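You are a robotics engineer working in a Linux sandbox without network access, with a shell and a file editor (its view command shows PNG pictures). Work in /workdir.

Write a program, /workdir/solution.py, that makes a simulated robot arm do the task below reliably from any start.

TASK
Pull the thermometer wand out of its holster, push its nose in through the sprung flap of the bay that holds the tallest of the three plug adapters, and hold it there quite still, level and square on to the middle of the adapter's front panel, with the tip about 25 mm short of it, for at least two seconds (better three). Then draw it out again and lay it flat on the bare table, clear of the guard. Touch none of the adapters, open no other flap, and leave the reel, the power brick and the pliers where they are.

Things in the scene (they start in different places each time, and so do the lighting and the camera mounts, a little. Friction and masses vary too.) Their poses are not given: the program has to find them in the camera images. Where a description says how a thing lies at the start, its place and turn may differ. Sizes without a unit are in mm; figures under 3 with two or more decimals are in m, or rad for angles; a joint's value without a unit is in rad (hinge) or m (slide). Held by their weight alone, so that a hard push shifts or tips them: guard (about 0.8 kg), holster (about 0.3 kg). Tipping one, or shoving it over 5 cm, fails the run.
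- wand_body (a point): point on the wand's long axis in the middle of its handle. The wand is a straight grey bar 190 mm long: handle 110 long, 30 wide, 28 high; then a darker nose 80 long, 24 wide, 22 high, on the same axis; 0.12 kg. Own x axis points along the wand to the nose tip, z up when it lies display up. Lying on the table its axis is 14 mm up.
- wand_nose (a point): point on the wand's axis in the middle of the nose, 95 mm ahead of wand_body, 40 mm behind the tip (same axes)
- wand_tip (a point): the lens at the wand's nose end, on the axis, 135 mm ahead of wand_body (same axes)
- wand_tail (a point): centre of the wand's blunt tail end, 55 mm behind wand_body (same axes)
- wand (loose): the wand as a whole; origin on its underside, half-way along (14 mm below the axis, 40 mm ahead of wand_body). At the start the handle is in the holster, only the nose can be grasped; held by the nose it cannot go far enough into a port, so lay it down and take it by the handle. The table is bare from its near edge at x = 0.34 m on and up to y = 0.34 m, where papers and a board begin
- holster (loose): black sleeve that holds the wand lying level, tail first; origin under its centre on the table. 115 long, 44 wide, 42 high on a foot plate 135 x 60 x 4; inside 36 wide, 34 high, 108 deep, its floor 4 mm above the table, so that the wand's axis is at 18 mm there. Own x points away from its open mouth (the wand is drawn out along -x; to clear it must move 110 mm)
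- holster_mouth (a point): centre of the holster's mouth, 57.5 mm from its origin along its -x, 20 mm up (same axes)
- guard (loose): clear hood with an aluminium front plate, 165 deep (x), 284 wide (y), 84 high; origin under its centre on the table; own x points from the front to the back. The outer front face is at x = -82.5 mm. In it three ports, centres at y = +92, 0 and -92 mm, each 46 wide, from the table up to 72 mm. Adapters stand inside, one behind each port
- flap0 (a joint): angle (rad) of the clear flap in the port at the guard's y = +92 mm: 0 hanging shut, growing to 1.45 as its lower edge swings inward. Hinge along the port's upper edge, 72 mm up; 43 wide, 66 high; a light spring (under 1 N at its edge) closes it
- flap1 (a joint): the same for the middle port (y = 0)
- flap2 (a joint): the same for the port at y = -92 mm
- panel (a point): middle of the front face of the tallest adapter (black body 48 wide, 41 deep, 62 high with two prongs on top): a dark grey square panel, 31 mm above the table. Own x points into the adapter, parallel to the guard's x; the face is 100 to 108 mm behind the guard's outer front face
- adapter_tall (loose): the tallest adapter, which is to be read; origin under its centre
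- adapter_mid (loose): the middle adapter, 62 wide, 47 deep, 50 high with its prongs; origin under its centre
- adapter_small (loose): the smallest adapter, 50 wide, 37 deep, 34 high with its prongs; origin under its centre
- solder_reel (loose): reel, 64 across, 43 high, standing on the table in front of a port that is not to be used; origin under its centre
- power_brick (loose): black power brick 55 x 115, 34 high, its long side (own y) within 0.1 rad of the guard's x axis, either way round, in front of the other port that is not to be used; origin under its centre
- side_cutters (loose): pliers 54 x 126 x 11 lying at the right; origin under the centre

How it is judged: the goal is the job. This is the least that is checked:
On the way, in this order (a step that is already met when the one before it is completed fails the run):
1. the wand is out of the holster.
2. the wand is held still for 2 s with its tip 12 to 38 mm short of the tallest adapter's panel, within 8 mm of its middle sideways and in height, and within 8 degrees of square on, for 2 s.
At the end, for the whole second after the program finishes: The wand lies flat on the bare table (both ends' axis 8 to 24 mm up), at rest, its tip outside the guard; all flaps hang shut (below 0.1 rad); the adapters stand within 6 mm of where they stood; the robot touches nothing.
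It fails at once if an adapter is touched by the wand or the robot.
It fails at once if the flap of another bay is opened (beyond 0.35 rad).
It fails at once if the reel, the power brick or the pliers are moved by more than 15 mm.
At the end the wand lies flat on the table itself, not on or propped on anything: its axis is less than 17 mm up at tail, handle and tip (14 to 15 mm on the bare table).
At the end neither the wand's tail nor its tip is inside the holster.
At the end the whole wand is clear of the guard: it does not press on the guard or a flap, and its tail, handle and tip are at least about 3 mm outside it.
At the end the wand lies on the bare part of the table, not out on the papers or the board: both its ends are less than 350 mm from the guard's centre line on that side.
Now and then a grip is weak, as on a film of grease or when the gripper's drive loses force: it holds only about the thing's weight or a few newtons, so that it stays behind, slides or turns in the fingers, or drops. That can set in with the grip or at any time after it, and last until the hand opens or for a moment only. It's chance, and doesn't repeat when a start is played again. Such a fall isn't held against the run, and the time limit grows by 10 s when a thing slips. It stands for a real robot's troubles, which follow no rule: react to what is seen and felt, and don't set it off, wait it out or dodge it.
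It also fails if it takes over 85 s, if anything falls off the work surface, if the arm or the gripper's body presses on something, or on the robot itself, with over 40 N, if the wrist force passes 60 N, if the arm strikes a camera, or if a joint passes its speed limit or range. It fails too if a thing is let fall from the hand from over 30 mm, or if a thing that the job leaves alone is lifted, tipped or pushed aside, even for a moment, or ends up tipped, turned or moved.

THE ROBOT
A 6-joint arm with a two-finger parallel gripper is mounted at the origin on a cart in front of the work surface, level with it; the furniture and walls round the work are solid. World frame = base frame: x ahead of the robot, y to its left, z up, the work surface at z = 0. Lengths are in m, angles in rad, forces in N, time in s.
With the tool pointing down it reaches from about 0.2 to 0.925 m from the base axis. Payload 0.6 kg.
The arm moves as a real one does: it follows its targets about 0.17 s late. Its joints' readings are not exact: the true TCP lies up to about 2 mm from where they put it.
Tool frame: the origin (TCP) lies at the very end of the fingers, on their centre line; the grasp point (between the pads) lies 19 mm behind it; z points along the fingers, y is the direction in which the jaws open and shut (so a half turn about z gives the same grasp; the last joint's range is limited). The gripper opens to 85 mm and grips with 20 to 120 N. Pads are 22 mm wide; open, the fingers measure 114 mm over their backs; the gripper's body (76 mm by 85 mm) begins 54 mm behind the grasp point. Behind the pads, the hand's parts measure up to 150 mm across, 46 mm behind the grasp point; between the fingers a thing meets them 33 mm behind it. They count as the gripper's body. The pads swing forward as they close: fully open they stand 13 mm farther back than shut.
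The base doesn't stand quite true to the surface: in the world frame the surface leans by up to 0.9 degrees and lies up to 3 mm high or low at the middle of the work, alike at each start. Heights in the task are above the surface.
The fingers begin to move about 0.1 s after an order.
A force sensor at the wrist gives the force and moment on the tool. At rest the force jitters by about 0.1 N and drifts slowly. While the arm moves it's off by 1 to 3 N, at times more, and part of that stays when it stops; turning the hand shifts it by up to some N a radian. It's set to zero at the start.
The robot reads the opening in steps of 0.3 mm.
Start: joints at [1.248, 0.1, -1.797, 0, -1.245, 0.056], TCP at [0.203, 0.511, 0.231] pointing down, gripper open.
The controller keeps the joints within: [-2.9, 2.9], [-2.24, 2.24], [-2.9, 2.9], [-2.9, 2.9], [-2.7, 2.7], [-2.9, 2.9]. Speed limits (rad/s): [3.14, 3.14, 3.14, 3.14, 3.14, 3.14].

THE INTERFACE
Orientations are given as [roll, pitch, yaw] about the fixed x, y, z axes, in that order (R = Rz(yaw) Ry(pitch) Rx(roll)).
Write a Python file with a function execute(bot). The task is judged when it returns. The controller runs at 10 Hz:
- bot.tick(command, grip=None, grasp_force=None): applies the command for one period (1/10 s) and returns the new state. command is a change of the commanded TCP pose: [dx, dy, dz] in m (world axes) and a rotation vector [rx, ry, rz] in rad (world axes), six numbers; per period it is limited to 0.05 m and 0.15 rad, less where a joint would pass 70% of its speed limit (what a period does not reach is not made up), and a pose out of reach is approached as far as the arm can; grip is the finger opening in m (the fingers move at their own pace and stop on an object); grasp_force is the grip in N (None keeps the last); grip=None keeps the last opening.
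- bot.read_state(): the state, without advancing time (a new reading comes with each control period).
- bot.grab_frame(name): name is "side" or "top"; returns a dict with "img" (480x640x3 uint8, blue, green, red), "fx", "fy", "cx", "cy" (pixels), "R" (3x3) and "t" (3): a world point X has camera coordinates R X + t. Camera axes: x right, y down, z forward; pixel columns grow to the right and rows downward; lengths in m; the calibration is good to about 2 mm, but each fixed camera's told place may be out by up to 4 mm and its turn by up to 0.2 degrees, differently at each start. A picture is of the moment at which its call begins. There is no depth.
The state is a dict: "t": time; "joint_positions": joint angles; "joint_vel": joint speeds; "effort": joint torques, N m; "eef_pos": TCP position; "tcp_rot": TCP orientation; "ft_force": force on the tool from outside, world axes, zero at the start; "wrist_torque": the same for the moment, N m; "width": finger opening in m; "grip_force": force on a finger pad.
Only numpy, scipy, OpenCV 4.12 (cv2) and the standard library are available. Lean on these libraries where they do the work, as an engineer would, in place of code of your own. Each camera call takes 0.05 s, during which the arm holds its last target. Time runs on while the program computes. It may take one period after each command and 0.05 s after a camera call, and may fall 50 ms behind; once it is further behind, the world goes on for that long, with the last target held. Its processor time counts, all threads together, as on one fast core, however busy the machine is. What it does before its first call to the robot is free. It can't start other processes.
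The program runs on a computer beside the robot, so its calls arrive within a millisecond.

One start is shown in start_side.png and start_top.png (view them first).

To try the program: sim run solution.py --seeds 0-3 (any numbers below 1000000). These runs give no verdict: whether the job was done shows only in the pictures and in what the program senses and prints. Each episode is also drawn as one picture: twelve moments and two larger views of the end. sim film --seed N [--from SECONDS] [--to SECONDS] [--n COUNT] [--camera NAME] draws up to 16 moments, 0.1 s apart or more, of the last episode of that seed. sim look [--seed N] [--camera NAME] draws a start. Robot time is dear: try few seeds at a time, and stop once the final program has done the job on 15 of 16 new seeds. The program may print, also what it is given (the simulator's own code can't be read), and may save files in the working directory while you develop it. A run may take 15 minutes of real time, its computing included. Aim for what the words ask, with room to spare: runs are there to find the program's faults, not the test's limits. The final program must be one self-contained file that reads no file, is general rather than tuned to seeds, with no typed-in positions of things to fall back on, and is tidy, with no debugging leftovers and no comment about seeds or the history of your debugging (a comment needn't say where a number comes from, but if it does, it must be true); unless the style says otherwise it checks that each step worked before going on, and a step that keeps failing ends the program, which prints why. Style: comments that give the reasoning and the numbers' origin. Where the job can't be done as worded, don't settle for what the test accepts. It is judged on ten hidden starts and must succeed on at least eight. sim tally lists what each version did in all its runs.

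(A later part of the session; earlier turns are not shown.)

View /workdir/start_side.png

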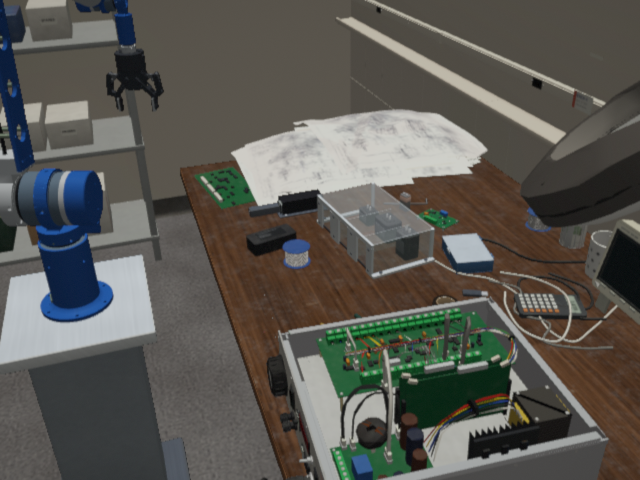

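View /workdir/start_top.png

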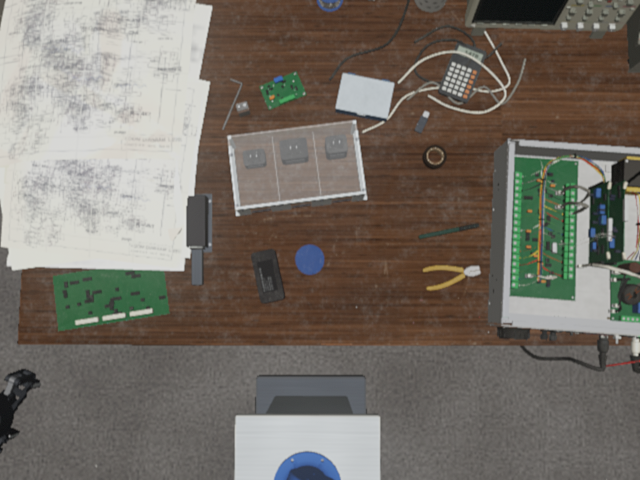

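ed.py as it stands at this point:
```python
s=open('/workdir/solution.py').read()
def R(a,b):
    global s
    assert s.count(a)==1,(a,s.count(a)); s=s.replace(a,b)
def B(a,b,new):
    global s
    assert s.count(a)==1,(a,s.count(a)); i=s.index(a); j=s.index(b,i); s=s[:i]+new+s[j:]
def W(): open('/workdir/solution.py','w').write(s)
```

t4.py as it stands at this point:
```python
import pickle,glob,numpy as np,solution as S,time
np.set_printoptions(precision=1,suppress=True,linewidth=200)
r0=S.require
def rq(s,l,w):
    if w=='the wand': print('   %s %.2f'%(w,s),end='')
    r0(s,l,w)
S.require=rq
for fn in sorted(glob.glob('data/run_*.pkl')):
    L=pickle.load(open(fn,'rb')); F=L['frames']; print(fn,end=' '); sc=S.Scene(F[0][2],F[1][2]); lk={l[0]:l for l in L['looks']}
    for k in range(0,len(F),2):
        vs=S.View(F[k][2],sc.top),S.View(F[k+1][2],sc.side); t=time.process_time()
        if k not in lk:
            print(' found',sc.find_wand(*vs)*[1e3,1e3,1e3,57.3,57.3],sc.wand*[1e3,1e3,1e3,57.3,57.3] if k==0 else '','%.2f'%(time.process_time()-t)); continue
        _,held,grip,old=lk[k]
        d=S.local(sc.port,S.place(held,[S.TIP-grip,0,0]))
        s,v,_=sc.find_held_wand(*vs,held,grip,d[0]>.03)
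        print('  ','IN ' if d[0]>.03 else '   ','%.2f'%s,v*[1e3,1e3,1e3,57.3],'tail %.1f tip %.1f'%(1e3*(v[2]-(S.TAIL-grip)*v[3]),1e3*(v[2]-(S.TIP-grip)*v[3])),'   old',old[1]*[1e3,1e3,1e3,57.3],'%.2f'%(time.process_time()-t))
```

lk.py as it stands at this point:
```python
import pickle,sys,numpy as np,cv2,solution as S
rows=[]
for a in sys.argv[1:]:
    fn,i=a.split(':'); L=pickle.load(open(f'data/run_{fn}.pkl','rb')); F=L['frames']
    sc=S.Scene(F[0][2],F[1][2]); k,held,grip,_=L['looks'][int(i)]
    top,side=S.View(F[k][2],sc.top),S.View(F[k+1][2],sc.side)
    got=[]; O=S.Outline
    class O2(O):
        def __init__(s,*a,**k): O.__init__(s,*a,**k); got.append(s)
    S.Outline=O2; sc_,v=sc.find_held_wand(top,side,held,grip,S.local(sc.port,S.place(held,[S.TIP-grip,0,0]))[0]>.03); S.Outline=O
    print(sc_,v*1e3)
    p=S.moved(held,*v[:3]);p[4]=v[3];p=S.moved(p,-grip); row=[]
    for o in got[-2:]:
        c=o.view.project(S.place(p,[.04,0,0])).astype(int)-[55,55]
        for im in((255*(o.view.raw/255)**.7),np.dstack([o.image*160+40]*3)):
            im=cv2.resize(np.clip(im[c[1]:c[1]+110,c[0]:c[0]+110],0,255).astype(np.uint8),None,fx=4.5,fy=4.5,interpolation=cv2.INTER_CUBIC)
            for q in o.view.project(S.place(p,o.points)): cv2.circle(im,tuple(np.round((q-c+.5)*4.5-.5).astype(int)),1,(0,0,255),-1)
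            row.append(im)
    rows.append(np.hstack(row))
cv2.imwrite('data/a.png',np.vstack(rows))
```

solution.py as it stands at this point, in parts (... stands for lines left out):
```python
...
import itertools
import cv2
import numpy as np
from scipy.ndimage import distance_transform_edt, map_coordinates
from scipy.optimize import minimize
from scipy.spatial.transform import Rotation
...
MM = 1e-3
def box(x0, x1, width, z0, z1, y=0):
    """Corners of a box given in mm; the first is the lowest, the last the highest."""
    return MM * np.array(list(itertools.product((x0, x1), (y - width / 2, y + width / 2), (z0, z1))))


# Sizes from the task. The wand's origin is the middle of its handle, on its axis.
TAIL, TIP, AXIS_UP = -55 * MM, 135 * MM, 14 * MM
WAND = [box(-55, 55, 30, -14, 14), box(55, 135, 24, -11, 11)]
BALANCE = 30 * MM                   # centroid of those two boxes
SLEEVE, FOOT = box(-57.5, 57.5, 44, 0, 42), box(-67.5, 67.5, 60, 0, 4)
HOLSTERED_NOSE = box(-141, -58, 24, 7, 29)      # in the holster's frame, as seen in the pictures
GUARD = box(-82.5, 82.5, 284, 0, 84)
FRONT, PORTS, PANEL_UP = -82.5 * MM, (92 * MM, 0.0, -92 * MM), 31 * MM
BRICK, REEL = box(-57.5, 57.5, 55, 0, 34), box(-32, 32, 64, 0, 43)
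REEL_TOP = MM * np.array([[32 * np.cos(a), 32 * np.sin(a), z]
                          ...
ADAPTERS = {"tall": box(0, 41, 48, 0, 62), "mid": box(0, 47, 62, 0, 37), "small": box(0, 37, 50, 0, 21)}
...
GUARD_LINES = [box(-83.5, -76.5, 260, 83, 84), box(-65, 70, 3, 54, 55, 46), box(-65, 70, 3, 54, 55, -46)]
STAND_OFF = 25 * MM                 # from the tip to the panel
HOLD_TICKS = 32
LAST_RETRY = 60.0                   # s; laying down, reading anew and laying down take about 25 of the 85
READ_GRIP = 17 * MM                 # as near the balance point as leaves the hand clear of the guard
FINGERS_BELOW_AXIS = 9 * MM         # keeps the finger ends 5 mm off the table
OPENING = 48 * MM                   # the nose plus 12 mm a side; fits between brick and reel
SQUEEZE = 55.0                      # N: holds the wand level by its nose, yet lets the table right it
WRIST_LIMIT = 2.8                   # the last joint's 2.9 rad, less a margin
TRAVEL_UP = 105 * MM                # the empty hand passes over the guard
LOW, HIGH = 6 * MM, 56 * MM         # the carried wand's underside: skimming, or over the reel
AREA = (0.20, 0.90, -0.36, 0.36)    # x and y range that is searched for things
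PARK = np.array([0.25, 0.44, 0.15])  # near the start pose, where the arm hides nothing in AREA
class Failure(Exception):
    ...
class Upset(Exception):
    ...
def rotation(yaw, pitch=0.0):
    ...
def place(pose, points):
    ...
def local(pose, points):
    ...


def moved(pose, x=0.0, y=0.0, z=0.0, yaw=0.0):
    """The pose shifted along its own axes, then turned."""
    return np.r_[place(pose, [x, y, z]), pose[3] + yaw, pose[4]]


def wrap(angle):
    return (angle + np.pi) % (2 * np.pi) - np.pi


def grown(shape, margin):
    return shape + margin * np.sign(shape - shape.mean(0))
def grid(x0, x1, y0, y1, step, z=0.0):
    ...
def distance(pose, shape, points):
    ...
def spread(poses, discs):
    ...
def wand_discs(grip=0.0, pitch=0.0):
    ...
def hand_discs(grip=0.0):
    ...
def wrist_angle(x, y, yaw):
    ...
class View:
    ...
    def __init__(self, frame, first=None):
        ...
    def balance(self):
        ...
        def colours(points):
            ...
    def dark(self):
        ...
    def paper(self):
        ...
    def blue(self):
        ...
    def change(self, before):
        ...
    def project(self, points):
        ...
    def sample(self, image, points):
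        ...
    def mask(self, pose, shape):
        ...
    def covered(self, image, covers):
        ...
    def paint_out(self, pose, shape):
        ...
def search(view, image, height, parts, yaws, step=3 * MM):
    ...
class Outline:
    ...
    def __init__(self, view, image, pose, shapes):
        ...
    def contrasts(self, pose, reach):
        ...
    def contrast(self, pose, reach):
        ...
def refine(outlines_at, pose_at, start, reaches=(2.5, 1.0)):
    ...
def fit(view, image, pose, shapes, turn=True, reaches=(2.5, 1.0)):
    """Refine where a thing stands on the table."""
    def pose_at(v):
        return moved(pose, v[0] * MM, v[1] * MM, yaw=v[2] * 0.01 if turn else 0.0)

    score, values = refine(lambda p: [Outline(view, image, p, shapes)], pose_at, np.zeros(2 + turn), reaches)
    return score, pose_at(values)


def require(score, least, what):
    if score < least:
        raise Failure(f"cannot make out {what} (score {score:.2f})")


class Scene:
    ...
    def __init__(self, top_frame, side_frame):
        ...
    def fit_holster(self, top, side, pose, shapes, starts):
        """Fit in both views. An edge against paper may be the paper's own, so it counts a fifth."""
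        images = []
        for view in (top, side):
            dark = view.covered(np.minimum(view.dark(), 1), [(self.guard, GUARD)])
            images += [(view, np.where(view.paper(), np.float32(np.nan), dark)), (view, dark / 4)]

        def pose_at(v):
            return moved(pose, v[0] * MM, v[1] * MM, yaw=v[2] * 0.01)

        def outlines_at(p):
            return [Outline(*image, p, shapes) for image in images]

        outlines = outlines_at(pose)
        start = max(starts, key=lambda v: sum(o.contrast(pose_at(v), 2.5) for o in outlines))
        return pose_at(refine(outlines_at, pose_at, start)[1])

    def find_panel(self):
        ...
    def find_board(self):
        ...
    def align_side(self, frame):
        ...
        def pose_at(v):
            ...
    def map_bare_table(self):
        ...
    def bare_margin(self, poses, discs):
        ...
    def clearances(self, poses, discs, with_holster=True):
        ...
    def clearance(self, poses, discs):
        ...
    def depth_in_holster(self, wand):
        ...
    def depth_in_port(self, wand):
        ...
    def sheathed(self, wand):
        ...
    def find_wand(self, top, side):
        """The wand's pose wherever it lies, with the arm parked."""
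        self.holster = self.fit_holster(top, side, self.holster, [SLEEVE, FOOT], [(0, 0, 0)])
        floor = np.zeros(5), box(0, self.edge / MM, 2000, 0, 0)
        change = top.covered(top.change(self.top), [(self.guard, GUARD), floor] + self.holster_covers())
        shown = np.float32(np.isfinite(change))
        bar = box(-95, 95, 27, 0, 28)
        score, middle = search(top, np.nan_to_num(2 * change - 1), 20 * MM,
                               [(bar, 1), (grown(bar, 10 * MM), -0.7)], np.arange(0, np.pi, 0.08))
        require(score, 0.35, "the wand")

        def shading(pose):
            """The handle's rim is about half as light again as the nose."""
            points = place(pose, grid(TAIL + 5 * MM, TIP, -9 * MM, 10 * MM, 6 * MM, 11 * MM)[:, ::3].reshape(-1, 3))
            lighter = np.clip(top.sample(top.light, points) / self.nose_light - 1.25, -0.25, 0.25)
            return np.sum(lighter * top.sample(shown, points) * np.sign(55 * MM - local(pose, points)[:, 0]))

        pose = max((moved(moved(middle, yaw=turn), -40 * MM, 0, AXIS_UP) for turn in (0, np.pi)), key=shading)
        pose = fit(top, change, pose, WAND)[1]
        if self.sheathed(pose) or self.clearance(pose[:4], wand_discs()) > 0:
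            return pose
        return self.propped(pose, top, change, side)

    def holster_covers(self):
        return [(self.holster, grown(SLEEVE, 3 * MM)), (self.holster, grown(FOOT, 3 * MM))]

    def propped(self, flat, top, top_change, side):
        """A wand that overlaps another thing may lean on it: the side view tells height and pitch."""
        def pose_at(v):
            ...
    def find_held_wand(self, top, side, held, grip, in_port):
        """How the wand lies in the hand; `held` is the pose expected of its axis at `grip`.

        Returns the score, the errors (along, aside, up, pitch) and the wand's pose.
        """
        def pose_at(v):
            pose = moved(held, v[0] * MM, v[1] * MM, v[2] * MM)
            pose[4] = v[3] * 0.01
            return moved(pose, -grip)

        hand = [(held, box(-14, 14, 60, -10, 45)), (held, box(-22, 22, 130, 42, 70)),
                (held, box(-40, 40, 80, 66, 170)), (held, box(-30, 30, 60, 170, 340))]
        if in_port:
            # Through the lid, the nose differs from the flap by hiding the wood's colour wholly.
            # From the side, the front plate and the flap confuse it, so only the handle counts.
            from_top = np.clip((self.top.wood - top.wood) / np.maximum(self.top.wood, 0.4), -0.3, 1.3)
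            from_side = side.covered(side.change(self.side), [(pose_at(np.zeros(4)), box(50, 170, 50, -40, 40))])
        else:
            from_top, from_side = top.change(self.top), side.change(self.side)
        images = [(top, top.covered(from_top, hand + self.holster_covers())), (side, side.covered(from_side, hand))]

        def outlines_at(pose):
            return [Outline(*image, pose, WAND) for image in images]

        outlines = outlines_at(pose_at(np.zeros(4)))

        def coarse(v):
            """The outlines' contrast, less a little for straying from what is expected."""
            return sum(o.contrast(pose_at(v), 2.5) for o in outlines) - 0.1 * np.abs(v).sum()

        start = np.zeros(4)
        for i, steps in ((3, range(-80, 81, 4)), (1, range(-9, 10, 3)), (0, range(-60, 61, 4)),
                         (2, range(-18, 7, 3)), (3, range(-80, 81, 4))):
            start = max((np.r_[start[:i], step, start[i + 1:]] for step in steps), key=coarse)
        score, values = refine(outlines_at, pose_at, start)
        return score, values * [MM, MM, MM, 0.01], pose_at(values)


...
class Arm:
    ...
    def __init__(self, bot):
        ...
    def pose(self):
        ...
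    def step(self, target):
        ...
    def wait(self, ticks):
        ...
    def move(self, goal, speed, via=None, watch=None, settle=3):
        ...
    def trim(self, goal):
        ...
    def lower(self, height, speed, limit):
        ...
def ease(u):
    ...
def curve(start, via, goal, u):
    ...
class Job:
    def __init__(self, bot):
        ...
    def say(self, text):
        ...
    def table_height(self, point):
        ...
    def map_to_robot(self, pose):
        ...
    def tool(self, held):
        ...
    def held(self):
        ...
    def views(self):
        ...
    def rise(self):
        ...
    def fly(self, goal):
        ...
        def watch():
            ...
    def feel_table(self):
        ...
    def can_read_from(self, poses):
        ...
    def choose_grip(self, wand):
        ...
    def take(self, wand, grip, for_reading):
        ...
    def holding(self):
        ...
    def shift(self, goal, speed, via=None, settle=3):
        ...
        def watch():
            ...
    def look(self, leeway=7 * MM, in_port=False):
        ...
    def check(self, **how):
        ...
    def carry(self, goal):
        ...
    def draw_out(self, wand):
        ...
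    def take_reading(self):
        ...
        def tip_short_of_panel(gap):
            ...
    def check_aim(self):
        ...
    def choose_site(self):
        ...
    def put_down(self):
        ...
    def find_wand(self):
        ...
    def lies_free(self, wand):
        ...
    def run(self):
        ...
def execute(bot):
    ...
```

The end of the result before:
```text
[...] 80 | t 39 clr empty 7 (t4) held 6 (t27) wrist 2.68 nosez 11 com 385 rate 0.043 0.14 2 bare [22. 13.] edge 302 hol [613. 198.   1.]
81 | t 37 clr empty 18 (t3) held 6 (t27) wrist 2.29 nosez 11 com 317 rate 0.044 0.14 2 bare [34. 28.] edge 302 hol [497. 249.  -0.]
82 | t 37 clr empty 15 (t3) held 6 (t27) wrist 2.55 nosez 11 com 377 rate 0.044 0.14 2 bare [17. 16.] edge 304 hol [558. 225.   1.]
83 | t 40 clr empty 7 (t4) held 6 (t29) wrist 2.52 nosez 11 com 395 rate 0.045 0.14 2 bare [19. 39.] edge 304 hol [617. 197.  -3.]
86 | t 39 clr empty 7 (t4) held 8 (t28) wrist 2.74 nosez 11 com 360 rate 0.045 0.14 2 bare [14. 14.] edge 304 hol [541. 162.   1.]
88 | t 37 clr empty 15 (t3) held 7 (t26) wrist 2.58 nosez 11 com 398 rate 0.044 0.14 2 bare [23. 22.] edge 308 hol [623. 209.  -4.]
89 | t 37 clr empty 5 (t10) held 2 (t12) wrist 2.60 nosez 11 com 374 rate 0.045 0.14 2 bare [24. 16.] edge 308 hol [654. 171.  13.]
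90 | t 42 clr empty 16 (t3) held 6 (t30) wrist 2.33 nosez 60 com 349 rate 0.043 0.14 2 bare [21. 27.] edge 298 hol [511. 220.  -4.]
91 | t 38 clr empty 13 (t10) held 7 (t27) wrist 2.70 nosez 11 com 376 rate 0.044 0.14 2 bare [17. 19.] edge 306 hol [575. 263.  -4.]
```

```bash
cd /workdir; cat > e9.py <<'E'
import ed; from ed import R,B,W
R('''        self.shift(a, 0.15, settle=1)
        if not self.reading and a[2] > LOW + drop:
''','''        high, below = a[2] > LOW + drop, np.r_[start[:2], AXIS_UP, start[3]]
        if high and self.weak() and scene.clearance(below, np.r_[wand_discs(grip), hand_discs()]) > 0:
            if place(self.held(), [BALANCE - grip, 0, 0])[0] > scene.edge + 20 * MM:
                raise Upset("the grip is too weak to lift the wand over anything")
        self.shift(a, 0.15, settle=1)
        if high and not self.reading:
''')
R('''        scene, start, goal = self.scene, self.held()[:4], goal[:4].copy()
        wand = wand_discs(self.estimate[2], self.pitch)''','''        scene, grip, start, goal = self.scene, self.estimate[2], self.held()[:4], goal[:4].copy()
        wand = wand_discs(grip, self.pitch)''')
R('[[a - self.estimate[2], 0, 0] for a in (TAIL, BALANCE, TIP)]','[[along - grip, 0, 0] for along in (TAIL, BALANCE, TIP)]')
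R('(now < 0.7 * SQUEEZE or abs','(self.weak() or abs')
R('''    def shift(self''','''    def weak(self):
        return self.arm.state["grip_force"] < 0.7 * SQUEEZE

    def shift(self''')
W()
E
python3 e9.py; cat solution.py hooks.py > dev.py; sim run dev.py --seeds 126,148,156,177 | grep -v printed
```

```text
seed 126: ran (45.31 s, 1.41 s of it while the program computed)
  peaks (forces smoothed over 0.04 s; joint_speed as a share of its limit): {'wrist_N': 14.64, 'joint_speed': 0.53}
    /workdir/data/run_946120424.pkl
    adapters from the left: mid, tall, small; panel 105.6 mm in, -2.8 mm aside
      9.9 s  table at +2.0 and +0.2 mm
      9.9 s  taking the wand 43 mm from its tip
          look 15.1 0.57 [ 0.9 -1.9 -2.4  0.6] tipup -2.8 tailup -1.0 est [ 0.  0. 92.] F 57
          found [474.1 206.4  14.  185.1   0. ] clear 37 bare 16 holster [-0.3  4.3  0.   3.7  0. ]
     20.6 s  taking the wand 118 mm from its tip
          look 24.9 0.67 [-0.1  1.4 -0.4  0. ] tipup -0.5 tailup -0.3 est [-1.3  1.7 17. ] F 56
          look 31.0 0.65 [ 3.6 -0.9  1.9  0.6] tipup 0.7 tailup 2.6 est [-1.9  0.4 17.9] F 56
          look 33.8 0.69 [ 1.  -0.1  2.3  0.5] tipup 1.2 tailup 2.9 est [-0.1 -0.1 16.1] F 56
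     33.8 s  tip 23.8 mm short of the panel, +0.6 mm aside
          look 37.1 0.69 [ 1.2 -0.1  1.8  0.9] tipup -0.1 tailup 2.9 est [-0.1 -0.1 16.1] F 56
     37.1 s  tip 23.5 mm short of the panel, -0.1 mm aside
          look 38.9 0.66 [-0.  -0.   1.9  0.5] tipup 1.0 tailup 2.5 est [-0.1 -0.1 16.1] F 56
          look 38.9 0.66 [-0.6 -0.1  1.8  0.5] tipup 0.9 tailup 2.4 est [-0.1 -0.2 16.1] F 56
          found [400.9 -75.2  14.   12.6   0. ] clear 16 bare 19 holster [-0.5  4.4  0.   3.6  0. ]
     43.7 s  done: the adapter is read and the wand lies on the bare table
seed 148: ran (67.72 s, 2.22 s of it while the program computed)
  peaks (forces smoothed over 0.04 s; joint_speed as a share of its limit): {'wrist_N': 20.8, 'joint_speed': 0.54}
    /workdir/data/run_860452006.pkl
    adapters from the left: mid, small, tall; panel 108.6 mm in, -0.8 mm aside
      9.5 s  table at +1.9 and +0.2 mm
      9.5 s  taking the wand 63 mm from its tip
          look 14.7 0.51 [ 1.   1.2 -1.   1.3] tipup -2.4 tailup 1.7 est [ 0.  0. 72.] F 56
          look 15.9 0.59 [ 1.   1.3 -0.7  1.1] tipup -2.0 tailup 1.7 est [-0.3 -1.3 71.5] F 56
          found [474.8 240.1  14.  182.5   0. ] clear 5 bare 5 holster [-0.1  3.1  0.   3.9  0. ]
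     21.8 s  taking the wand 118 mm from its tip
          look 26.2 0.65 [ 0.3 -0.5  0.2  0.3] tipup -0.4 tailup 0.6 est [-0.5 -2.4 17. ] F 57
     32.2 s  the grip has faltered (26 N)
          look 32.5 0.71 [-3.7 -0.1 -0.3  3.4] tipup -7.4 tailup 3.9 est [-0.1 -2.  16.3] F 61
     32.5 s  the wand has slid -4 mm, sunk +0 mm and tipped +3 degrees in the fingers
          found [386.  -53.2  14.  328.1   0. ] clear 23 bare 17 holster [0.1 3.  0.  3.8 0. ]
     37.5 s  taking the wand 118 mm from its tip
     42.0 s  the grip has faltered (11 N)
          look 42.3 0.62 [ 0.6 -1.3 -3.4  5.8] tipup -15.5 tailup 3.9 est [-0.1 -2.  17. ] F 61
     42.3 s  the wand has slid +1 mm, sunk +3 mm and tipped +6 degrees in the fingers
          found [387.2 -53.2  14.  328.    0. ] clear 23 bare 16 holster [0.9 3.1 0.  3.9 0. ]
     46.9 s  taking the wand 118 mm from its tip
          look 51.6 0.63 [ 1.3 -1.   2.4  0.1] tipup 2.3 tailup 2.5 est [-0.1 -2.  17. ] F 57
          look 53.5 0.72 [ 0.4  0.8  1.8 -0.1] tipup 2.1 tailup 1.6 est [-0.8 -2.6 15.6] F 57
          look 56.2 0.66 [-0.8 -0.5  2.4  0.3] tipup 1.9 tailup 2.8 est [-1.4 -2.  14.7] F 57
     56.2 s  tip 25.6 mm short of the panel, +0.1 mm aside
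          look 59.5 0.67 [-0.2 -0.5  2.   0.7] tipup 0.6 tailup 2.8 est [-1.4 -2.  14.7] F 57
     59.5 s  tip 25.0 mm short of the panel, -0.5 mm aside
          look 61.3 0.73 [ 0.1  0.   1.9 -0.1] tipup 2.1 tailup 1.9 est [-1.4 -2.  14.7] F 57
          found [388.8 -55.2  14.  328.3   0. ] clear 23 bare 16 holster [0.7 3.1 0.  3.9 0. ]
     66.2 s  done: the adapter is read and the wand lies on the bare table
seed 156: ran (55.56 s, 1.66 s of it while the program computed)
  peaks (forces smoothed over 0.04 s; joint_speed as a share of its limit): {'wrist_N': 14.76, 'joint_speed': 0.49}
    /workdir/data/run_958738929.pkl
    adapters from the left: small, tall, mid; panel 103.4 mm in, -2.9 mm aside
      9.3 s  table at +1.5 and +0.2 mm
      9.3 s  taking the wand 43 mm from its tip
          look 14.4 0.55 [-20.1   0.2  -4.3   1.4] tipup -5.4 tailup -0.7 est [ 0.  0. 92.] F 56
     14.4 s  the wand has slid -20 mm, sunk +4 mm and tipped +1 degrees in the fingers
          found [355.9 254.6  12.1  -0.4  -0.5] clear -25 bare -15 holster [ 0.7 -1.1  0.   1.4  0. ]
     18.3 s  taking the wand 118 mm from its tip
          look 22.8 0.36 [-51.1  -1.2   0.2   4.4] tipup -8.8 tailup 5.7 est [ 0.  0. 17.] F 55
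     22.8 s  the wand has slid -51 mm, sunk -0 mm and tipped +4 degrees in the fingers
          look 24.0 0.35 [-20.8   1.9  -1.7  -3.9] tipup 2.8 tailup -10.0 est [ 0.   0.  68.1] F 55
          found [378.2 228.7  14.  119.5   0. ] clear 19 bare -0 holster [ 0.6 -1.2  0.   1.8  0. ]
     29.4 s  taking the wand 118 mm from its tip
          look 35.2 0.47 [ 1.3  2.8 -0.2 -0.2] tipup 0.2 tailup -0.4 est [ 0.  0. 17.] F 57
          look 39.3 0.75 [ 6.6 -4.7  0.4  1.3] tipup -2.3 tailup 1.9 est [-2.7 -0.8 16.4] F 57
          look 42.1 0.70 [ 0.4 -1.2  0.4  1.6] tipup -3.1 tailup 2.2 est [-0.8 -5.6 12.1] F 57
     42.1 s  tip 24.5 mm short of the panel, -1.2 mm aside
          look 45.4 0.70 [ 0.8 -0.9 -0.   2. ] tipup -4.3 tailup 2.3 est [-0.8 -5.6 12.1] F 57
     45.4 s  tip 24.0 mm short of the panel, -0.9 mm aside
          look 47.2 0.75 [ 0.  -0.1  0.1  1. ] tipup -2.1 tailup 1.3 est [-0.8 -5.6 12.1] F 57
          look 47.2 0.75 [-0.3  0.  -0.   1. ] tipup -2.2 tailup 1.2 est [-0.9 -5.6 12.1] F 57
          look 48.3 0.73 [ 0.9  0.  -0.7  1. ] tipup -2.8 tailup 0.4 est [-1.  -5.6 12.3] F 57
          found [394.6  42.   14.  318.7   0. ] clear 10 bare 11 holster [ 0.5 -1.2  0.   1.9  0. ]
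     53.9 s  done: the adapter is read and the wand lies on the bare table
seed 177: ran (50.06 s, 1.86 s of it while the program computed)
  peaks (forces smoothed over 0.04 s; joint_speed as a share of its limit): {'wrist_N': 12.64, 'joint_speed': 0.53}
    /workdir/data/run_795909957.pkl
    adapters from the left: tall, small, mid; panel 107.7 mm in, -2.2 mm aside
      8.7 s  table at +1.4 and +0.9 mm
      8.7 s  taking the wand 48 mm from its tip
          look 13.9 0.66 [ 1.5 -1.  -1.5  0.4] tipup -1.9 tailup -0.5 est [ 0.  0. 87.] F 56
          found [513.3 156.   14.  177.2   0. ] clear 15 bare 20 holster [ 0.2 -2.1  0.  -1.1  0. ]
     18.9 s  taking the wand 118 mm from its tip
     22.7 s  the grip has faltered (26 N)
          look 23.0 0.60 [-0.8  0.5  1.2  3.2] tipup -5.3 tailup 5.2 est [-0.8  1.1 17. ] F 11
          found [503.8 154.7  14.  177.    0. ] clear 24 bare 29 holster [ 0.2 -2.1  0.  -1.1  0. ]
     26.9 s  taking the wand 118 mm from its tip
          look 31.2 0.62 [ 0.3  0.1 -0.8  0.1] tipup -1.1 tailup -0.6 est [-0.3  0.6 17. ] F 57
          look 35.8 0.76 [10.  -1.1  0.2  0.5] tipup -0.8 tailup 0.9 est [-0.5  0.5 16.9] F 57
          look 38.8 0.73 [ 0.1 -0.6 -0.3  1.6] tipup -3.7 tailup 1.5 est [ 4.5 -0.4 11.9] F 57
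     38.8 s  tip 24.8 mm short of the panel, -0.6 mm aside
          look 42.0 0.72 [ 0.  -0.6 -0.2  1.4] tipup -3.1 tailup 1.4 est [ 4.5 -0.4 11.9] F 57
     42.0 s  tip 24.7 mm short of the panel, -0.6 mm aside
          look 43.9 0.75 [-0.1 -0.8  0.5  0.4] tipup -0.4 tailup 1.0 est [ 4.5 -0.4 11.9] F 57
          look 43.9 0.75 [-0.  -0.1  0.5  0.5] tipup -0.5 tailup 1.1 est [ 4.5 -1.2 11.9] F 57
          found [398.8  50.3  14.   34.3   0. ] clear 23 bare 16 holster [ 0.2 -2.2  0.  -1.1  0. ]
     48.5 s  done: the adapter is read and the wand lies on the bare table
seed 126 drawn, picture: /workdir/pics/film_118_126.png
seed 148 drawn, picture: /workdir/pics/film_118_148.png
seed 156 drawn, picture: /workdir/pics/film_118_156.png
seed 177 drawn, picture: /workdir/pics/film_118_177.png
4 run
```

```bash
cd /workdir; sed -i 's/sc_,v=sc.find/sc_,v,_=sc.find/; s/np.dstack(\[o.image\*160+40\]\*3)/np.dstack([np.nan_to_num(o.image*160+40,nan=n) for n in (120,0,0)])/' lk.py; python3 lk.py 958738929:0 958738929:1 958738929:3 860452006:0
```

View /workdir/data/a.png

```text
adapters from the left: small, tall, mid; panel 103.4 mm in, -2.9 mm aside
0.5548600554466248 [-20.09541108   0.23194276  -4.31052102  24.5884968 ]
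adapters from the left: small, tall, mid; panel 103.4 mm in, -2.9 mm aside
0.36302563548088074 [-4.98355309e+01 -7.73110102e-01 -7.07546434e-02  7.89992405e+01]
adapters from the left: small, tall, mid; panel 103.4 mm in, -2.9 mm aside
0.4718790054321289 [ 1.31743854  2.78911622 -0.20028147 -3.4328575 ]
adapters from the left: mid, small, tall; panel 108.6 mm in, -0.8 mm aside
0.5083380937576294 [ 1.04155711  1.24923564 -1.03779997 21.87867611]
```

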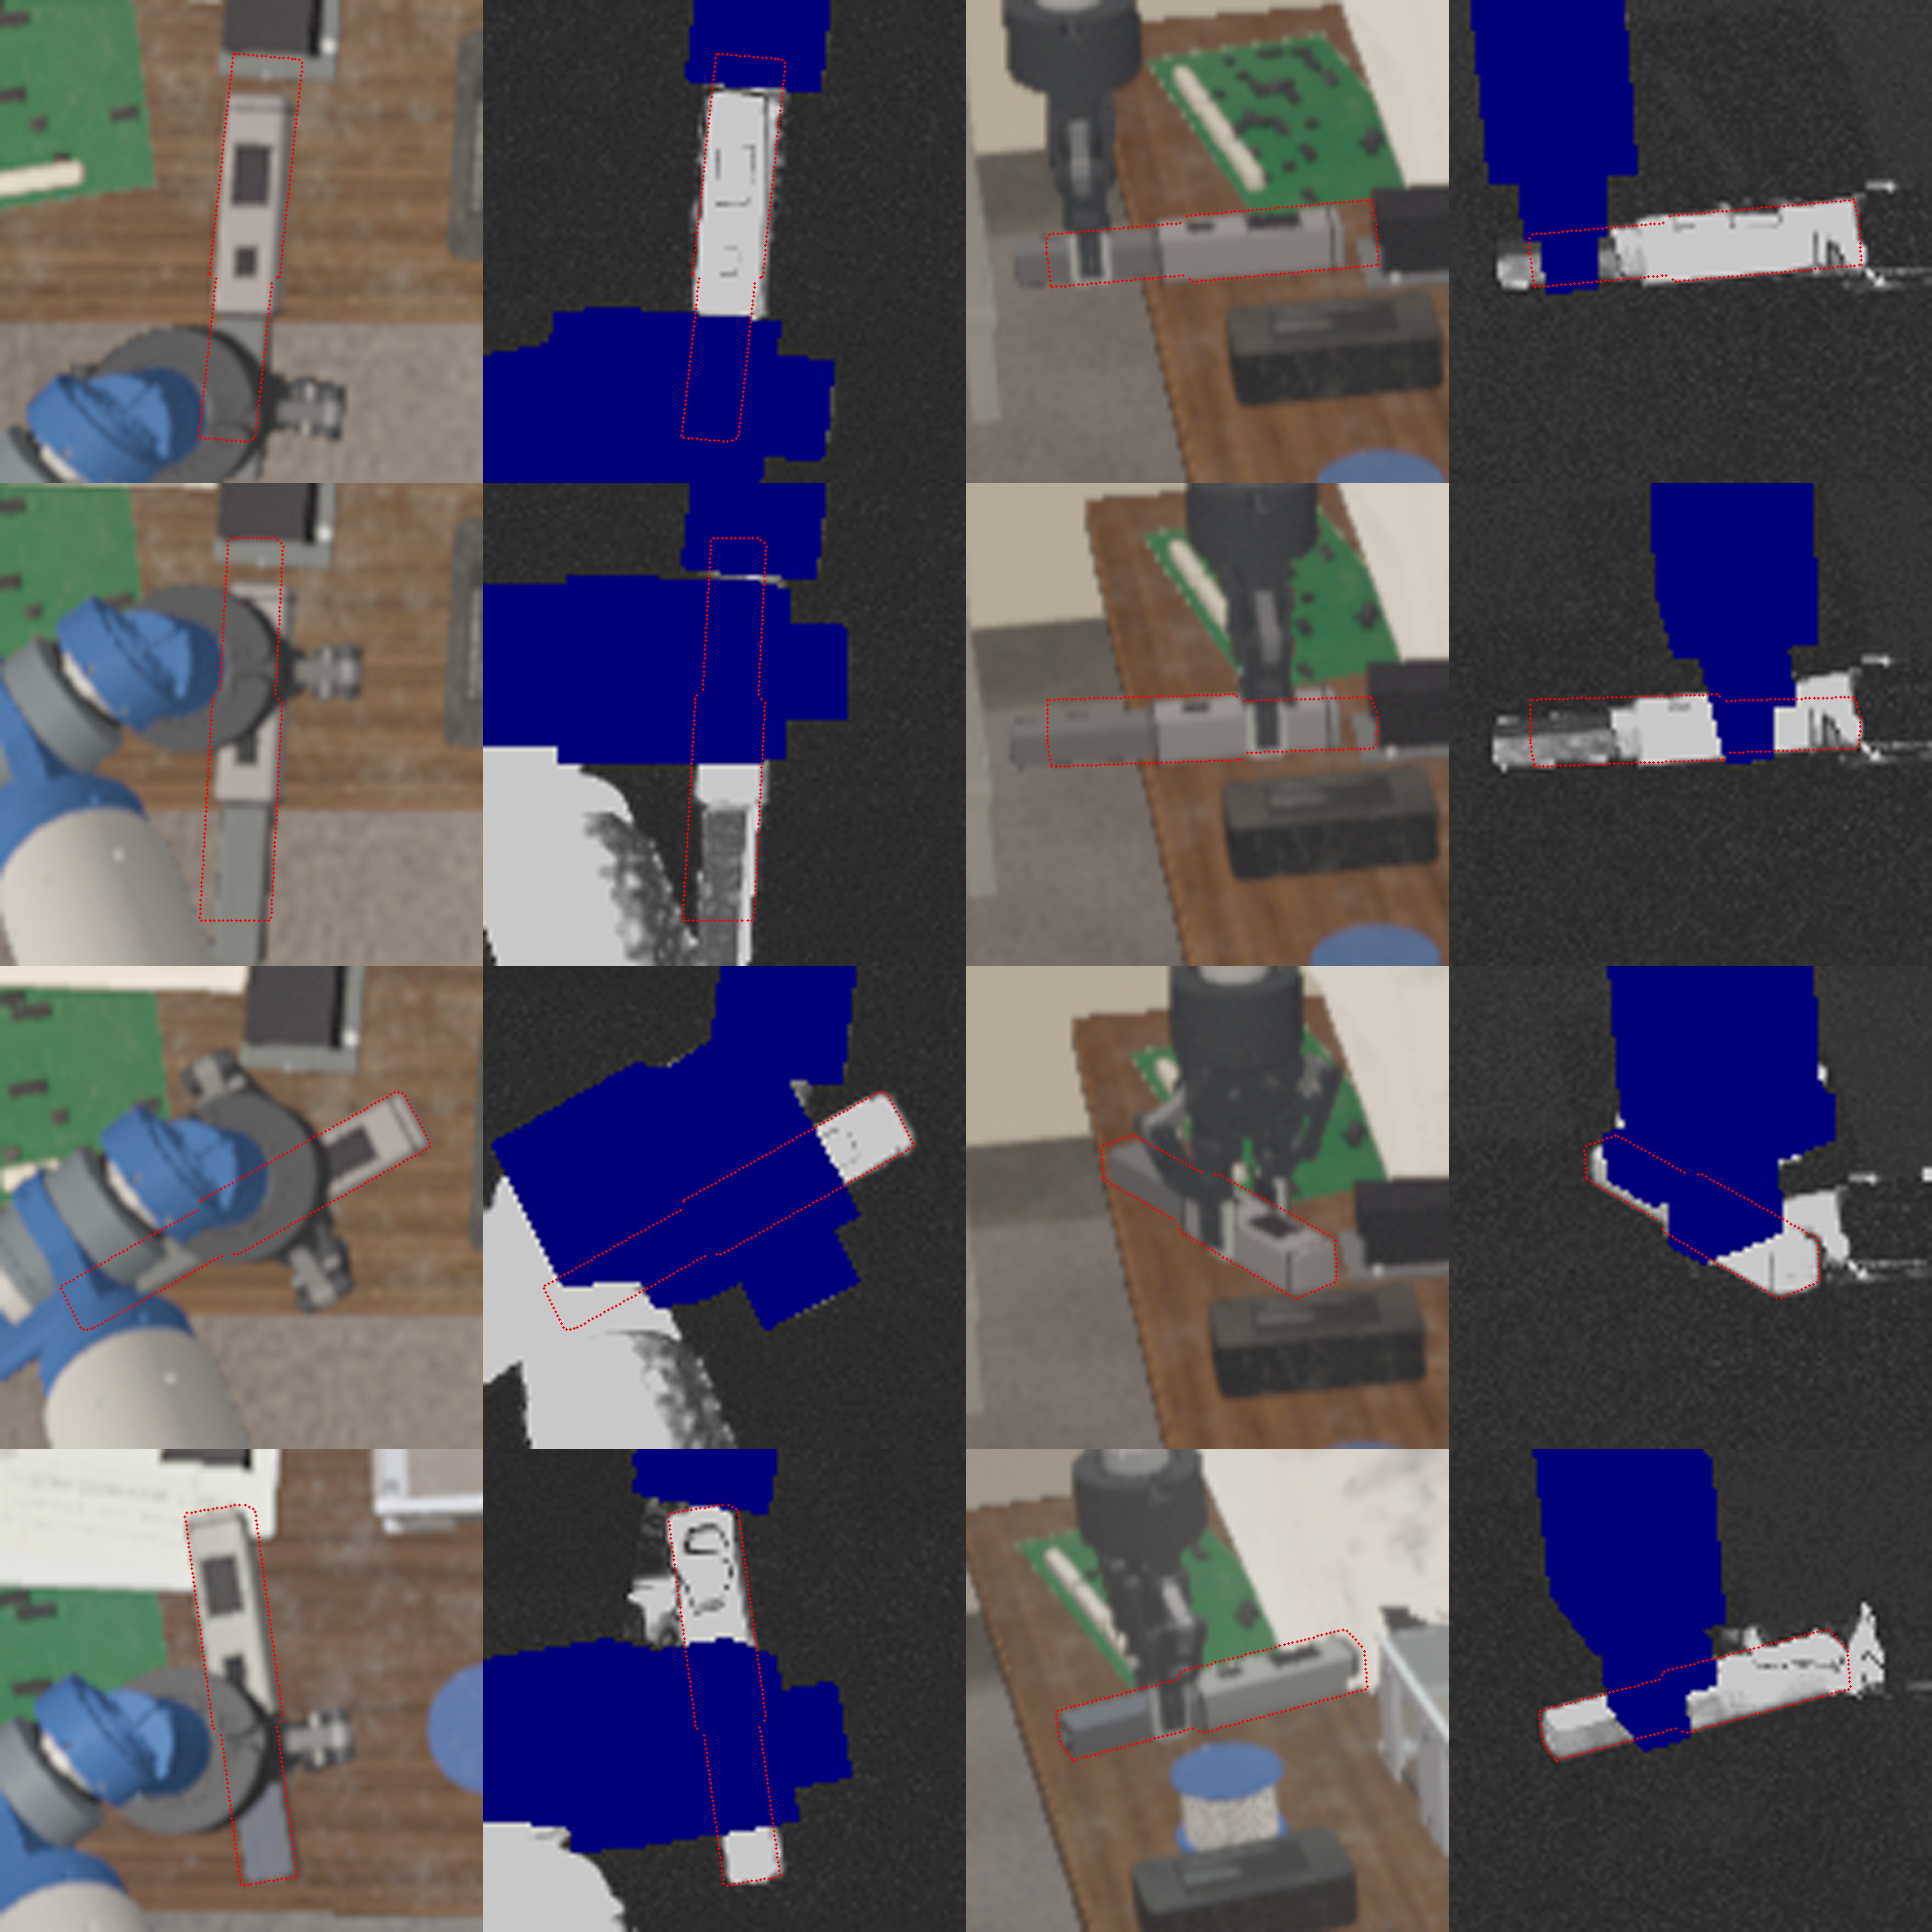

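```bash
cd /workdir; python3 - <<'E'
import pickle,glob,numpy as np,solution as S,cv2,io,contextlib
acc=[]
for fn in sorted(glob.glob('data/run_*.pkl')):
    L=pickle.load(open(fn,'rb')); F=L['frames']
    with contextlib.redirect_stdout(io.StringIO()): sc=S.Scene(F[0][2],F[1][2])
    top,side=S.View(F[-2][2],sc.top),S.View(F[-1][2],sc.side); w=sc.find_wand(top,side)
    a=top.sample(top.light,S.place(w,S.grid(-.07,.15,-.025,.025,.001,.014))); acc.append(a)
    print(round(sc.nose_light,2),round(top.wood_light,2),'handle %.2f display %.2f nose %.2f'%(a[75:85,20:30].mean(),a[45:60,22:28].mean(),a[140:190,20:30].mean()))
m=np.mean(acc,0); np.set_printoptions(precision=2,linewidth=220)
print([(i-70,round(float(m[i,22:28].mean()),2)) for i in range(6,135,3)]); print(m[45:60].mean(0)[8:43])
E
```

```text
0.45 0.31 handle 0.85 display 0.40 nose 0.45
0.5 0.35 handle 0.65 display 0.27 nose 0.48
0.44 0.31 handle 0.83 display 0.29 nose 0.45
0.44 0.31 handle 0.82 display 0.29 nose 0.45
0.48 0.31 handle 0.78 display 0.30 nose 0.48
0.4 0.3 handle 0.88 display 0.49 nose 0.40
0.48 0.31 handle 0.78 display 0.30 nose 0.49
0.47 0.33 handle 0.68 display 0.22 nose 0.47
[(-64, 0.31), (-61, 0.31), (-58, 0.31), (-55, 0.4), (-52, 0.61), (-49, 0.62), (-46, 0.64), (-43, 0.72), (-40, 0.75), (-37, 0.78), (-34, 0.77), (-31, 0.61), (-28, 0.38), (-25, 0.31), (-22, 0.32), (-19, 0.32), (-16, 0.32), (-13, 0.32), (-10, 0.32), (-7, 0.32), (-4, 0.32), (-1, 0.43), (2, 0.68), (5, 0.78), (8, 0.79), (11, 0.78), (14, 0.79), (17, 0.77), (20, 0.6), (23, 0.3), (26, 0.2), (29, 0.2), (32, 0.23), (35, 0.47), (38, 0.72), (41, 0.78), (44, 0.78), (47, 0.79), (50, 0.75), (53, 0.54), (56, 0.41), (59, 0.45), (62, 0.46)]
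[0.48 0.52 0.57 0.62 0.66 0.68 0.66 0.59 0.5  0.42 0.35 0.32 0.31 0.31 0.32 0.32 0.32 0.32 0.32 0.32 0.32 0.31 0.31 0.32 0.34 0.4  0.49 0.58 0.65 0.68 0.65 0.58 0.49 0.41 0.38]
```

```bash
cd /workdir; cat > e10.py <<'E'
import ed; from ed import R,B,W
R('''BALANCE = 30''','''HANDLE_TOP, DISPLAY = box(-55, 55, 30, 13, 14), box(-31, 0, 19, 13, 14)    # the display as seen in the pictures
BALANCE = 30''')
B('''        floor = np.zeros(5)''','''        if self.sheathed(pose) or''','''        change, covers = top.change(self.top), [(self.guard, GUARD)] + self.holster_covers()
        floor = np.zeros(5), box(0, self.edge / MM, 2000, 0, 0)
        bar = box(-95, 95, 27, 0, 28)
        score, middle = search(top, np.nan_to_num(2 * top.covered(change, covers + [floor]) - 1), 20 * MM,
                               [(bar, 1), (grown(bar, 10 * MM), -0.7)], np.arange(0, np.pi, 0.08))
        require(score, 0.35, "the wand")

        # Part of the bar may be hidden, so try both directions and a range of places along it.
        change, pale = top.covered(change, covers), top.covered(self.pale(top), covers[:2])

        def outlines_at(pose):
            return [Outline(top, change, pose, WAND)] + self.handle_outlines(top, pale, pose)

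        options = []
        for turn in (0, np.pi):
            pose = moved(moved(middle, yaw=turn), -40 * MM, 0, AXIS_UP)
            outlines = outlines_at(pose)
            for along in range(-60, 61, 4):
                option = moved(pose, along * MM)
                options.append((sum(o.contrast(option, 2.0) for o in outlines), option))
        rough = max(options, key=lambda option: option[0])[1]
        pose = nudged(rough, refine(outlines_at, lambda v: nudged(rough, v), np.zeros(3))[1])
''')
R('''    def holster_covers(self):''','''    def pale(self, top):
        """1 on the handle, which from above is at least 1.3 times as light as the nose; 0 on nose and wood."""
        return np.clip((top.light / self.nose_light - 1.05) / 0.3, 0, 1)

    @staticmethod
    def handle_outlines(top, pale, pose):
        return [Outline(top, pale, pose, [HANDLE_TOP]), Outline(top, -pale, pose, [DISPLAY])]

    def holster_covers(self):''')
B('''    def pose_at(v):
        return moved(pose, v[0] * MM, v[1] * MM, yaw=v[2] * 0.01 if turn''','def require','''    score, values = refine(lambda p: [Outline(view, image, p, shapes)], lambda v: nudged(pose, v), np.zeros(2 + turn), reaches)
    return score, nudged(pose, values)


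''')
R('def wrap(angle):','''def nudged(pose, values):
    """The pose moved by fitted values: mm along, mm aside and, if given, hundredths of a rad."""
    return moved(pose, values[0] * MM, values[1] * MM, yaw=0.01 * sum(values[2:]))


def wrap(angle):''')
R('''        def pose_at(v):
            return moved(pose, v[0] * MM, v[1] * MM, yaw=v[2] * 0.01)

''','')
R('''o.contrast(pose_at(v), 2.5) for o in outlines))
        return pose_at(refine(outlines_at, pose_at, start)[1])''','''o.contrast(nudged(pose, v), 2.5) for o in outlines))
        return nudged(pose, refine(outlines_at, lambda v: nudged(pose, v), start)[1])''')
R('''        images = [(top, top.covered(from_top, hand + self.holster_covers())), (side, side.covered(from_side, hand))]
''','''        # The first pictures give no true background at the holster's mouth, where the nose was.
        mouth = self.holster, box(-72, -50, 44, 0, 42)
        images = [(top, top.covered(from_top, hand + self.holster_covers())), (side, side.covered(from_side, hand + [mouth]))]
        pale = top.covered(self.pale(top), hand)
''')
R('''            return [Outline(*image, pose, WAND) for image in images]
''','''            return [Outline(*image, pose, WAND) for image in images] + self.handle_outlines(top, pale, pose)
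''')
W()
E
python3 e10.py; OMP_NUM_THREADS=1 python3 t4.py
```

```text
data/run_109532977.pkl adapters from the left: mid, small, tall; panel 106.3 mm in, -2.6 mm aside
   the wand 0.56 found [570.  193.7  14.  189.9   0. ] [570.2 193.1  18.  189.8   0. ] 0.25
       0.73 [ 1.3 -1.5  0.9 -0.9] tail -1.5 tip 1.6    old [ 1.8 -2.4  0.1 -0.6] 0.09
   the wand 1.23 found [464.6 133.8  14.  148.8   0. ]  0.24
       0.49 [ 0.1 -2.7  1.3  1.1] tail 2.7 tip -0.9    old [ 0.3 -2.8  2.9  2.2] 0.09
       0.53 [-0.  -0.6  1.8  0.6] tail 2.5 tip 0.5    old [-0.1 -0.9  2.1  0.7] 0.10
   IN  0.41 [ 0.6  0.8  2.6 -0.6] tail 1.9 tip 3.9    old [ 0.3 -0.1  2.8 -0.1] 0.10
   IN  0.40 [ 0.3  0.7  2.6 -1. ] tail 1.4 tip 4.8    old [ 0.4 -0.4  1.7  1.2] 0.11
       0.54 [-0.1 -0.1  2.   0.6] tail 2.8 tip 0.7    old [-0.2 -0.4  2.3  0.7] 0.10
       0.55 [-0.   0.2  1.9  0.6] tail 2.7 tip 0.6    old [-0.1 -0.   2.2  0.7] 0.10
   the wand 1.30 found [ 428.2 -145.8   14.     1.4    0. ]  0.24
data/run_795909957.pkl adapters from the left: tall, small, mid; panel 107.7 mm in, -2.2 mm aside
   the wand 0.52 found [650.6 172.4  14.  194.    0. ] [648.4 169.2  18.  193.1   0. ] 0.26
       0.63 [ 0.6 -0.8 -1.5  0.5] tail -0.2 tip -1.9    old [ 1.5 -1.  -1.5  0.4] 0.11
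   the wand 1.12 found [513.3 155.8  14.  177.1   0. ]  0.24
       0.59 [0.1 0.7 1.4 3.2] tail 5.4 tip -5.2    old [-0.8  0.5  1.2  3.2] 0.09
   the wand 1.15 found [502.8 154.6  14.  176.8   0. ]  0.25
       0.60 [ 0.3  0.1 -0.8  0.1] tail -0.7 tip -1.0    old [ 0.3  0.1 -0.8  0.1] 0.11
       0.70 [10.1 -1.2  0.3  0.5] tail 0.9 tip -0.8    old [10.  -1.1  0.2  0.5] 0.10
   IN  0.63 [-0.2 -0.7  1.   0.2] tail 1.2 tip 0.5    old [ 0.1 -0.6 -0.3  1.6] 0.10
   IN  0.63 [-0.3 -0.8  1.1  0.1] tail 1.2 tip 1.0    old [ 0.  -0.6 -0.2  1.4] 0.15
       0.70 [-0.1 -0.9  0.5  0.5] tail 1.0 tip -0.5    old [-0.1 -0.8  0.5  0.4] 0.11
       0.70 [-0.1 -0.   0.5  0.4] tail 0.9 tip -0.3    old [-0.  -0.1  0.5  0.5] 0.10
   the wand 1.19 found [399.3  50.7  14.   34.3   0. ]  0.24
data/run_860452006.pkl adapters from the left: mid, small, tall; panel 108.6 mm in, -0.8 mm aside
   the wand 0.48 found [498.7 290.1  16.5 340.6  -1.4] [577.8 285.2  18.  172.2   0. ] 0.31
       0.55 [ 1.   0.  -2.   1.7] tail 1.8 tip -3.9    old [ 1.   1.2 -1.   1.3] 0.10
       0.56 [ 0.  -1.7 -2.   1.1] tail 0.4 tip -3.2    old [ 1.   1.3 -0.7  1.1] 0.12
   the wand 1.14 found [474.8 239.1  14.  181.7   0. ]  0.25
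       0.66 [ 0.2 -0.6 -0.5 -0.2] tail -0.7 tip -0.1    old [ 0.3 -0.5  0.2  0.3] 0.12
       0.74 [-3.6 -0.  -0.4  3.4] tail 3.9 tip -7.5    old [-3.7 -0.1 -0.3  3.4] 0.11
   the wand 1.26 found [386.  -53.1  14.  328.1   0. ]  0.26
       0.53 [ 0.6 -1.3 -3.4  5.9] tail 4.0 tip -15.5    old [ 0.6 -1.3 -3.4  5.8] 0.10
   the wand 1.27 found [387.3 -53.2  14.  328.    0. ]  0.25
       0.55 [ 1.4 -1.   2.5  0. ] tail 2.5 tip 2.5    old [ 1.3 -1.   2.4  0.1] 0.10
       0.71 [-0.2  0.7  2.  -0. ] tail 2.0 tip 2.1    old [ 0.4  0.8  1.8 -0.1] 0.10
   IN  0.72 [-0.4 -0.5  2.2  0.4] tail 2.7 tip 1.2    old [-0.8 -0.5  2.4  0.3] 0.10
   IN  0.72 [-0.5 -0.3  3.  -0.5] tail 2.4 tip 4.0    old [-0.2 -0.5  2.   0.7] 0.11
       0.75 [ 0.1 -0.1  2.2  0. ] tail 2.2 tip 2.2    old [ 0.1  0.   1.9 -0.1] 0.11
   the wand 1.26 found [388.9 -55.2  14.  328.3   0. ]  0.24
data/run_917825749.pkl adapters from the left: mid, small, tall; panel 108.6 mm in, -0.8 mm aside
   the wand 0.48 found [498.7 290.1  16.5 340.6  -1.4] [577.8 285.2  18.  172.2   0. ] 0.30
       0.61 [-0.1  2.2 -1.2  0.6] tail 0.4 tip -1.7    old [-1.   2.7 -0.6  0.4] 0.12
   the wand 1.04 found [479.8 294.2  14.  173.2   0. ]  0.23
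data/run_917826301.pkl adapters from the left: mid, tall, small; panel 105.6 mm in, -2.8 mm aside
   the wand 0.53 found [569.  308.5  10.4 181.5  -1.9] [567.2 284.4  18.  171.5   0. ] 0.32
       0.53 [ 0.1 -1.5 -1.8  0.6] tail -0.2 tip -2.3    old [ 1.6 -0.6 -1.2  0.5] 0.20
   the wand 0.97 found [480.7 295.3  14.  171.2   0. ]  0.34
data/run_918202657.pkl adapters from the left: small, tall, mid; panel 108.2 mm in, +0.6 mm aside
   the wand 0.52 found [479.3 259.8  14.  186.4   0. ] [484.4 261.2  18.  186.7   0. ] 0.39
       0.68 [-0.1  0.8 -4.3  0.8] tail -2.2 tip -5.0    old [ 3.1  0.4 -4.9  1.1] 0.15
       0.69 [-3.3  0.4 -3.9  0.9] tail -1.5 tip -4.7    old [-2.8 -0.4 -4.2  0.9] 0.19
   the wand 1.31 found [430.8  30.6  14.  217.8   0. ]  0.32
       0.73 [-0.1  1.6  0.2 -0.1] tail 0.0 tip 0.5    old [-0.3  1.4  0.  -0.2] 0.11
       0.70 [-7.5 -3.1  0.6  0.4] tail 1.0 tip -0.2    old [-7.6 -3.3  0.7  0.5] 0.11
   IN  0.68 [-0.2 -0.6  0.8  1. ] tail 2.1 tip -1.2    old [-0.6 -0.8  2.1 -0.3] 0.15
   IN  0.67 [-0.2 -0.7  1.6 -0.1] tail 1.6 tip 1.8    old [-0.8 -0.8  2.3 -0.5] 0.09
       0.69 [-0.4  0.1  0.7  0.7] tail 1.6 tip -0.8    old [-0.7 -0.2  0.7  0.5] 0.11
       0.70 [0.3 0.2 0.6 0.8] tail 1.6 tip -0.9    old [-0.   0.1  0.7  0.6] 0.10
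   the wand 1.26 found [408.7  22.   14.    1.9   0. ]  0.26
data/run_946120424.pkl adapters from the left: mid, tall, small; panel 105.6 mm in, -2.8 mm aside
   the wand 0.53 found [569.  308.5  10.4 181.5  -1.9] [567.2 284.4  18.  171.5   0. ] 0.34
       0.64 [-0.4 -1.7 -2.3  0.1] tail -2.0 tip -2.3    old [ 0.9 -1.9 -2.4  0.6] 0.11
   the wand 1.24 found [473.9 205.6  14.  184.7   0. ]  0.25
       0.67 [ 0.4  1.4 -0.   0.2] tail 0.2 tip -0.3    old [-0.1  1.4 -0.4  0. ] 0.09
       0.59 [ 3.7 -0.3  1.4  0.5] tail 2.0 tip 0.4    old [ 3.6 -0.9  1.9  0.6] 0.10
   IN  0.58 [1.1 0.5 2.3 0.1] tail 2.4 tip 2.1    old [ 1.  -0.1  2.3  0.5] 0.10
   IN  0.58 [1.2 0.6 1.8 0.5] tail 2.4 tip 0.8    old [ 1.2 -0.1  1.8  0.9] 0.11
       0.59 [0.4 0.7 1.3 0.5] tail 1.9 tip 0.4    old [-0.  -0.   1.9  0.5] 0.11
       0.59 [0.1 0.3 1.6 0.5] tail 2.2 tip 0.6    old [-0.6 -0.1  1.8  0.5] 0.12
   the wand 1.25 found [401.  -74.8  14.   12.5   0. ]  0.35
data/run_958738929.pkl adapters from the left: small, tall, mid; panel 103.4 mm in, -2.9 mm aside
   the wand 0.53 found [487.9 242.3  14.  175.3   0. ] [489.3 242.   18.  175.4   0. ] 0.27
       0.63 [-0.   0.8 -4.4  1.4] tail -0.9 tip -5.4    old [-20.1   0.2  -4.3   1.4] 0.11
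   the wand 0.68 found [358.3 254.6  12.   -0.3  -0.2]  0.34
       0.27 [-45.3  -1.8   0.1   5.7] tail 7.2 tip -11.5    old [-51.1  -1.2   0.2   4.4] 0.12
       0.23 [-20.4   0.4  -3.   -2.5] tail -8.4 tip -0.0    old [-20.8   1.9  -1.7  -3.9] 0.17
   the wand 1.23 found [377.9 228.5  14.  119.4   0. ]  0.33
       0.51 [ 0.1  2.6 -0.3 -0.1] tail -0.5 tip 0.0    old [ 1.3  2.8 -0.2 -0.2] 0.14
       0.73 [ 6.8 -4.6  0.4  1.4] tail 2.1 tip -2.5    old [ 6.6 -4.7  0.4  1.3] 0.15
   IN  0.60 [-0.1 -0.9  1.   0.4] tail 1.4 tip 0.1    old [ 0.4 -1.2  0.4  1.6] 0.13
   IN  0.61 [ 0.5 -0.6 -0.1  1.9] tail 2.2 tip -4.2    old [ 0.8 -0.9 -0.   2. ] 0.17
       0.74 [ 0.4 -0.   0.   1. ] tail 1.2 tip -2.2    old [ 0.  -0.1  0.1  1. ] 0.17
       0.73 [ 0.3  0.1 -0.1  1. ] tail 1.1 tip -2.3    old [-0.3  0.  -0.   1. ] 0.15
       0.71 [ 0.3  0.2 -0.7  1. ] tail 0.4 tip -2.8    old [ 0.9  0.  -0.7  1. ] 0.16
   the wand 1.33 found [394.9  41.6  14.  318.8   0. ]  0.24
```

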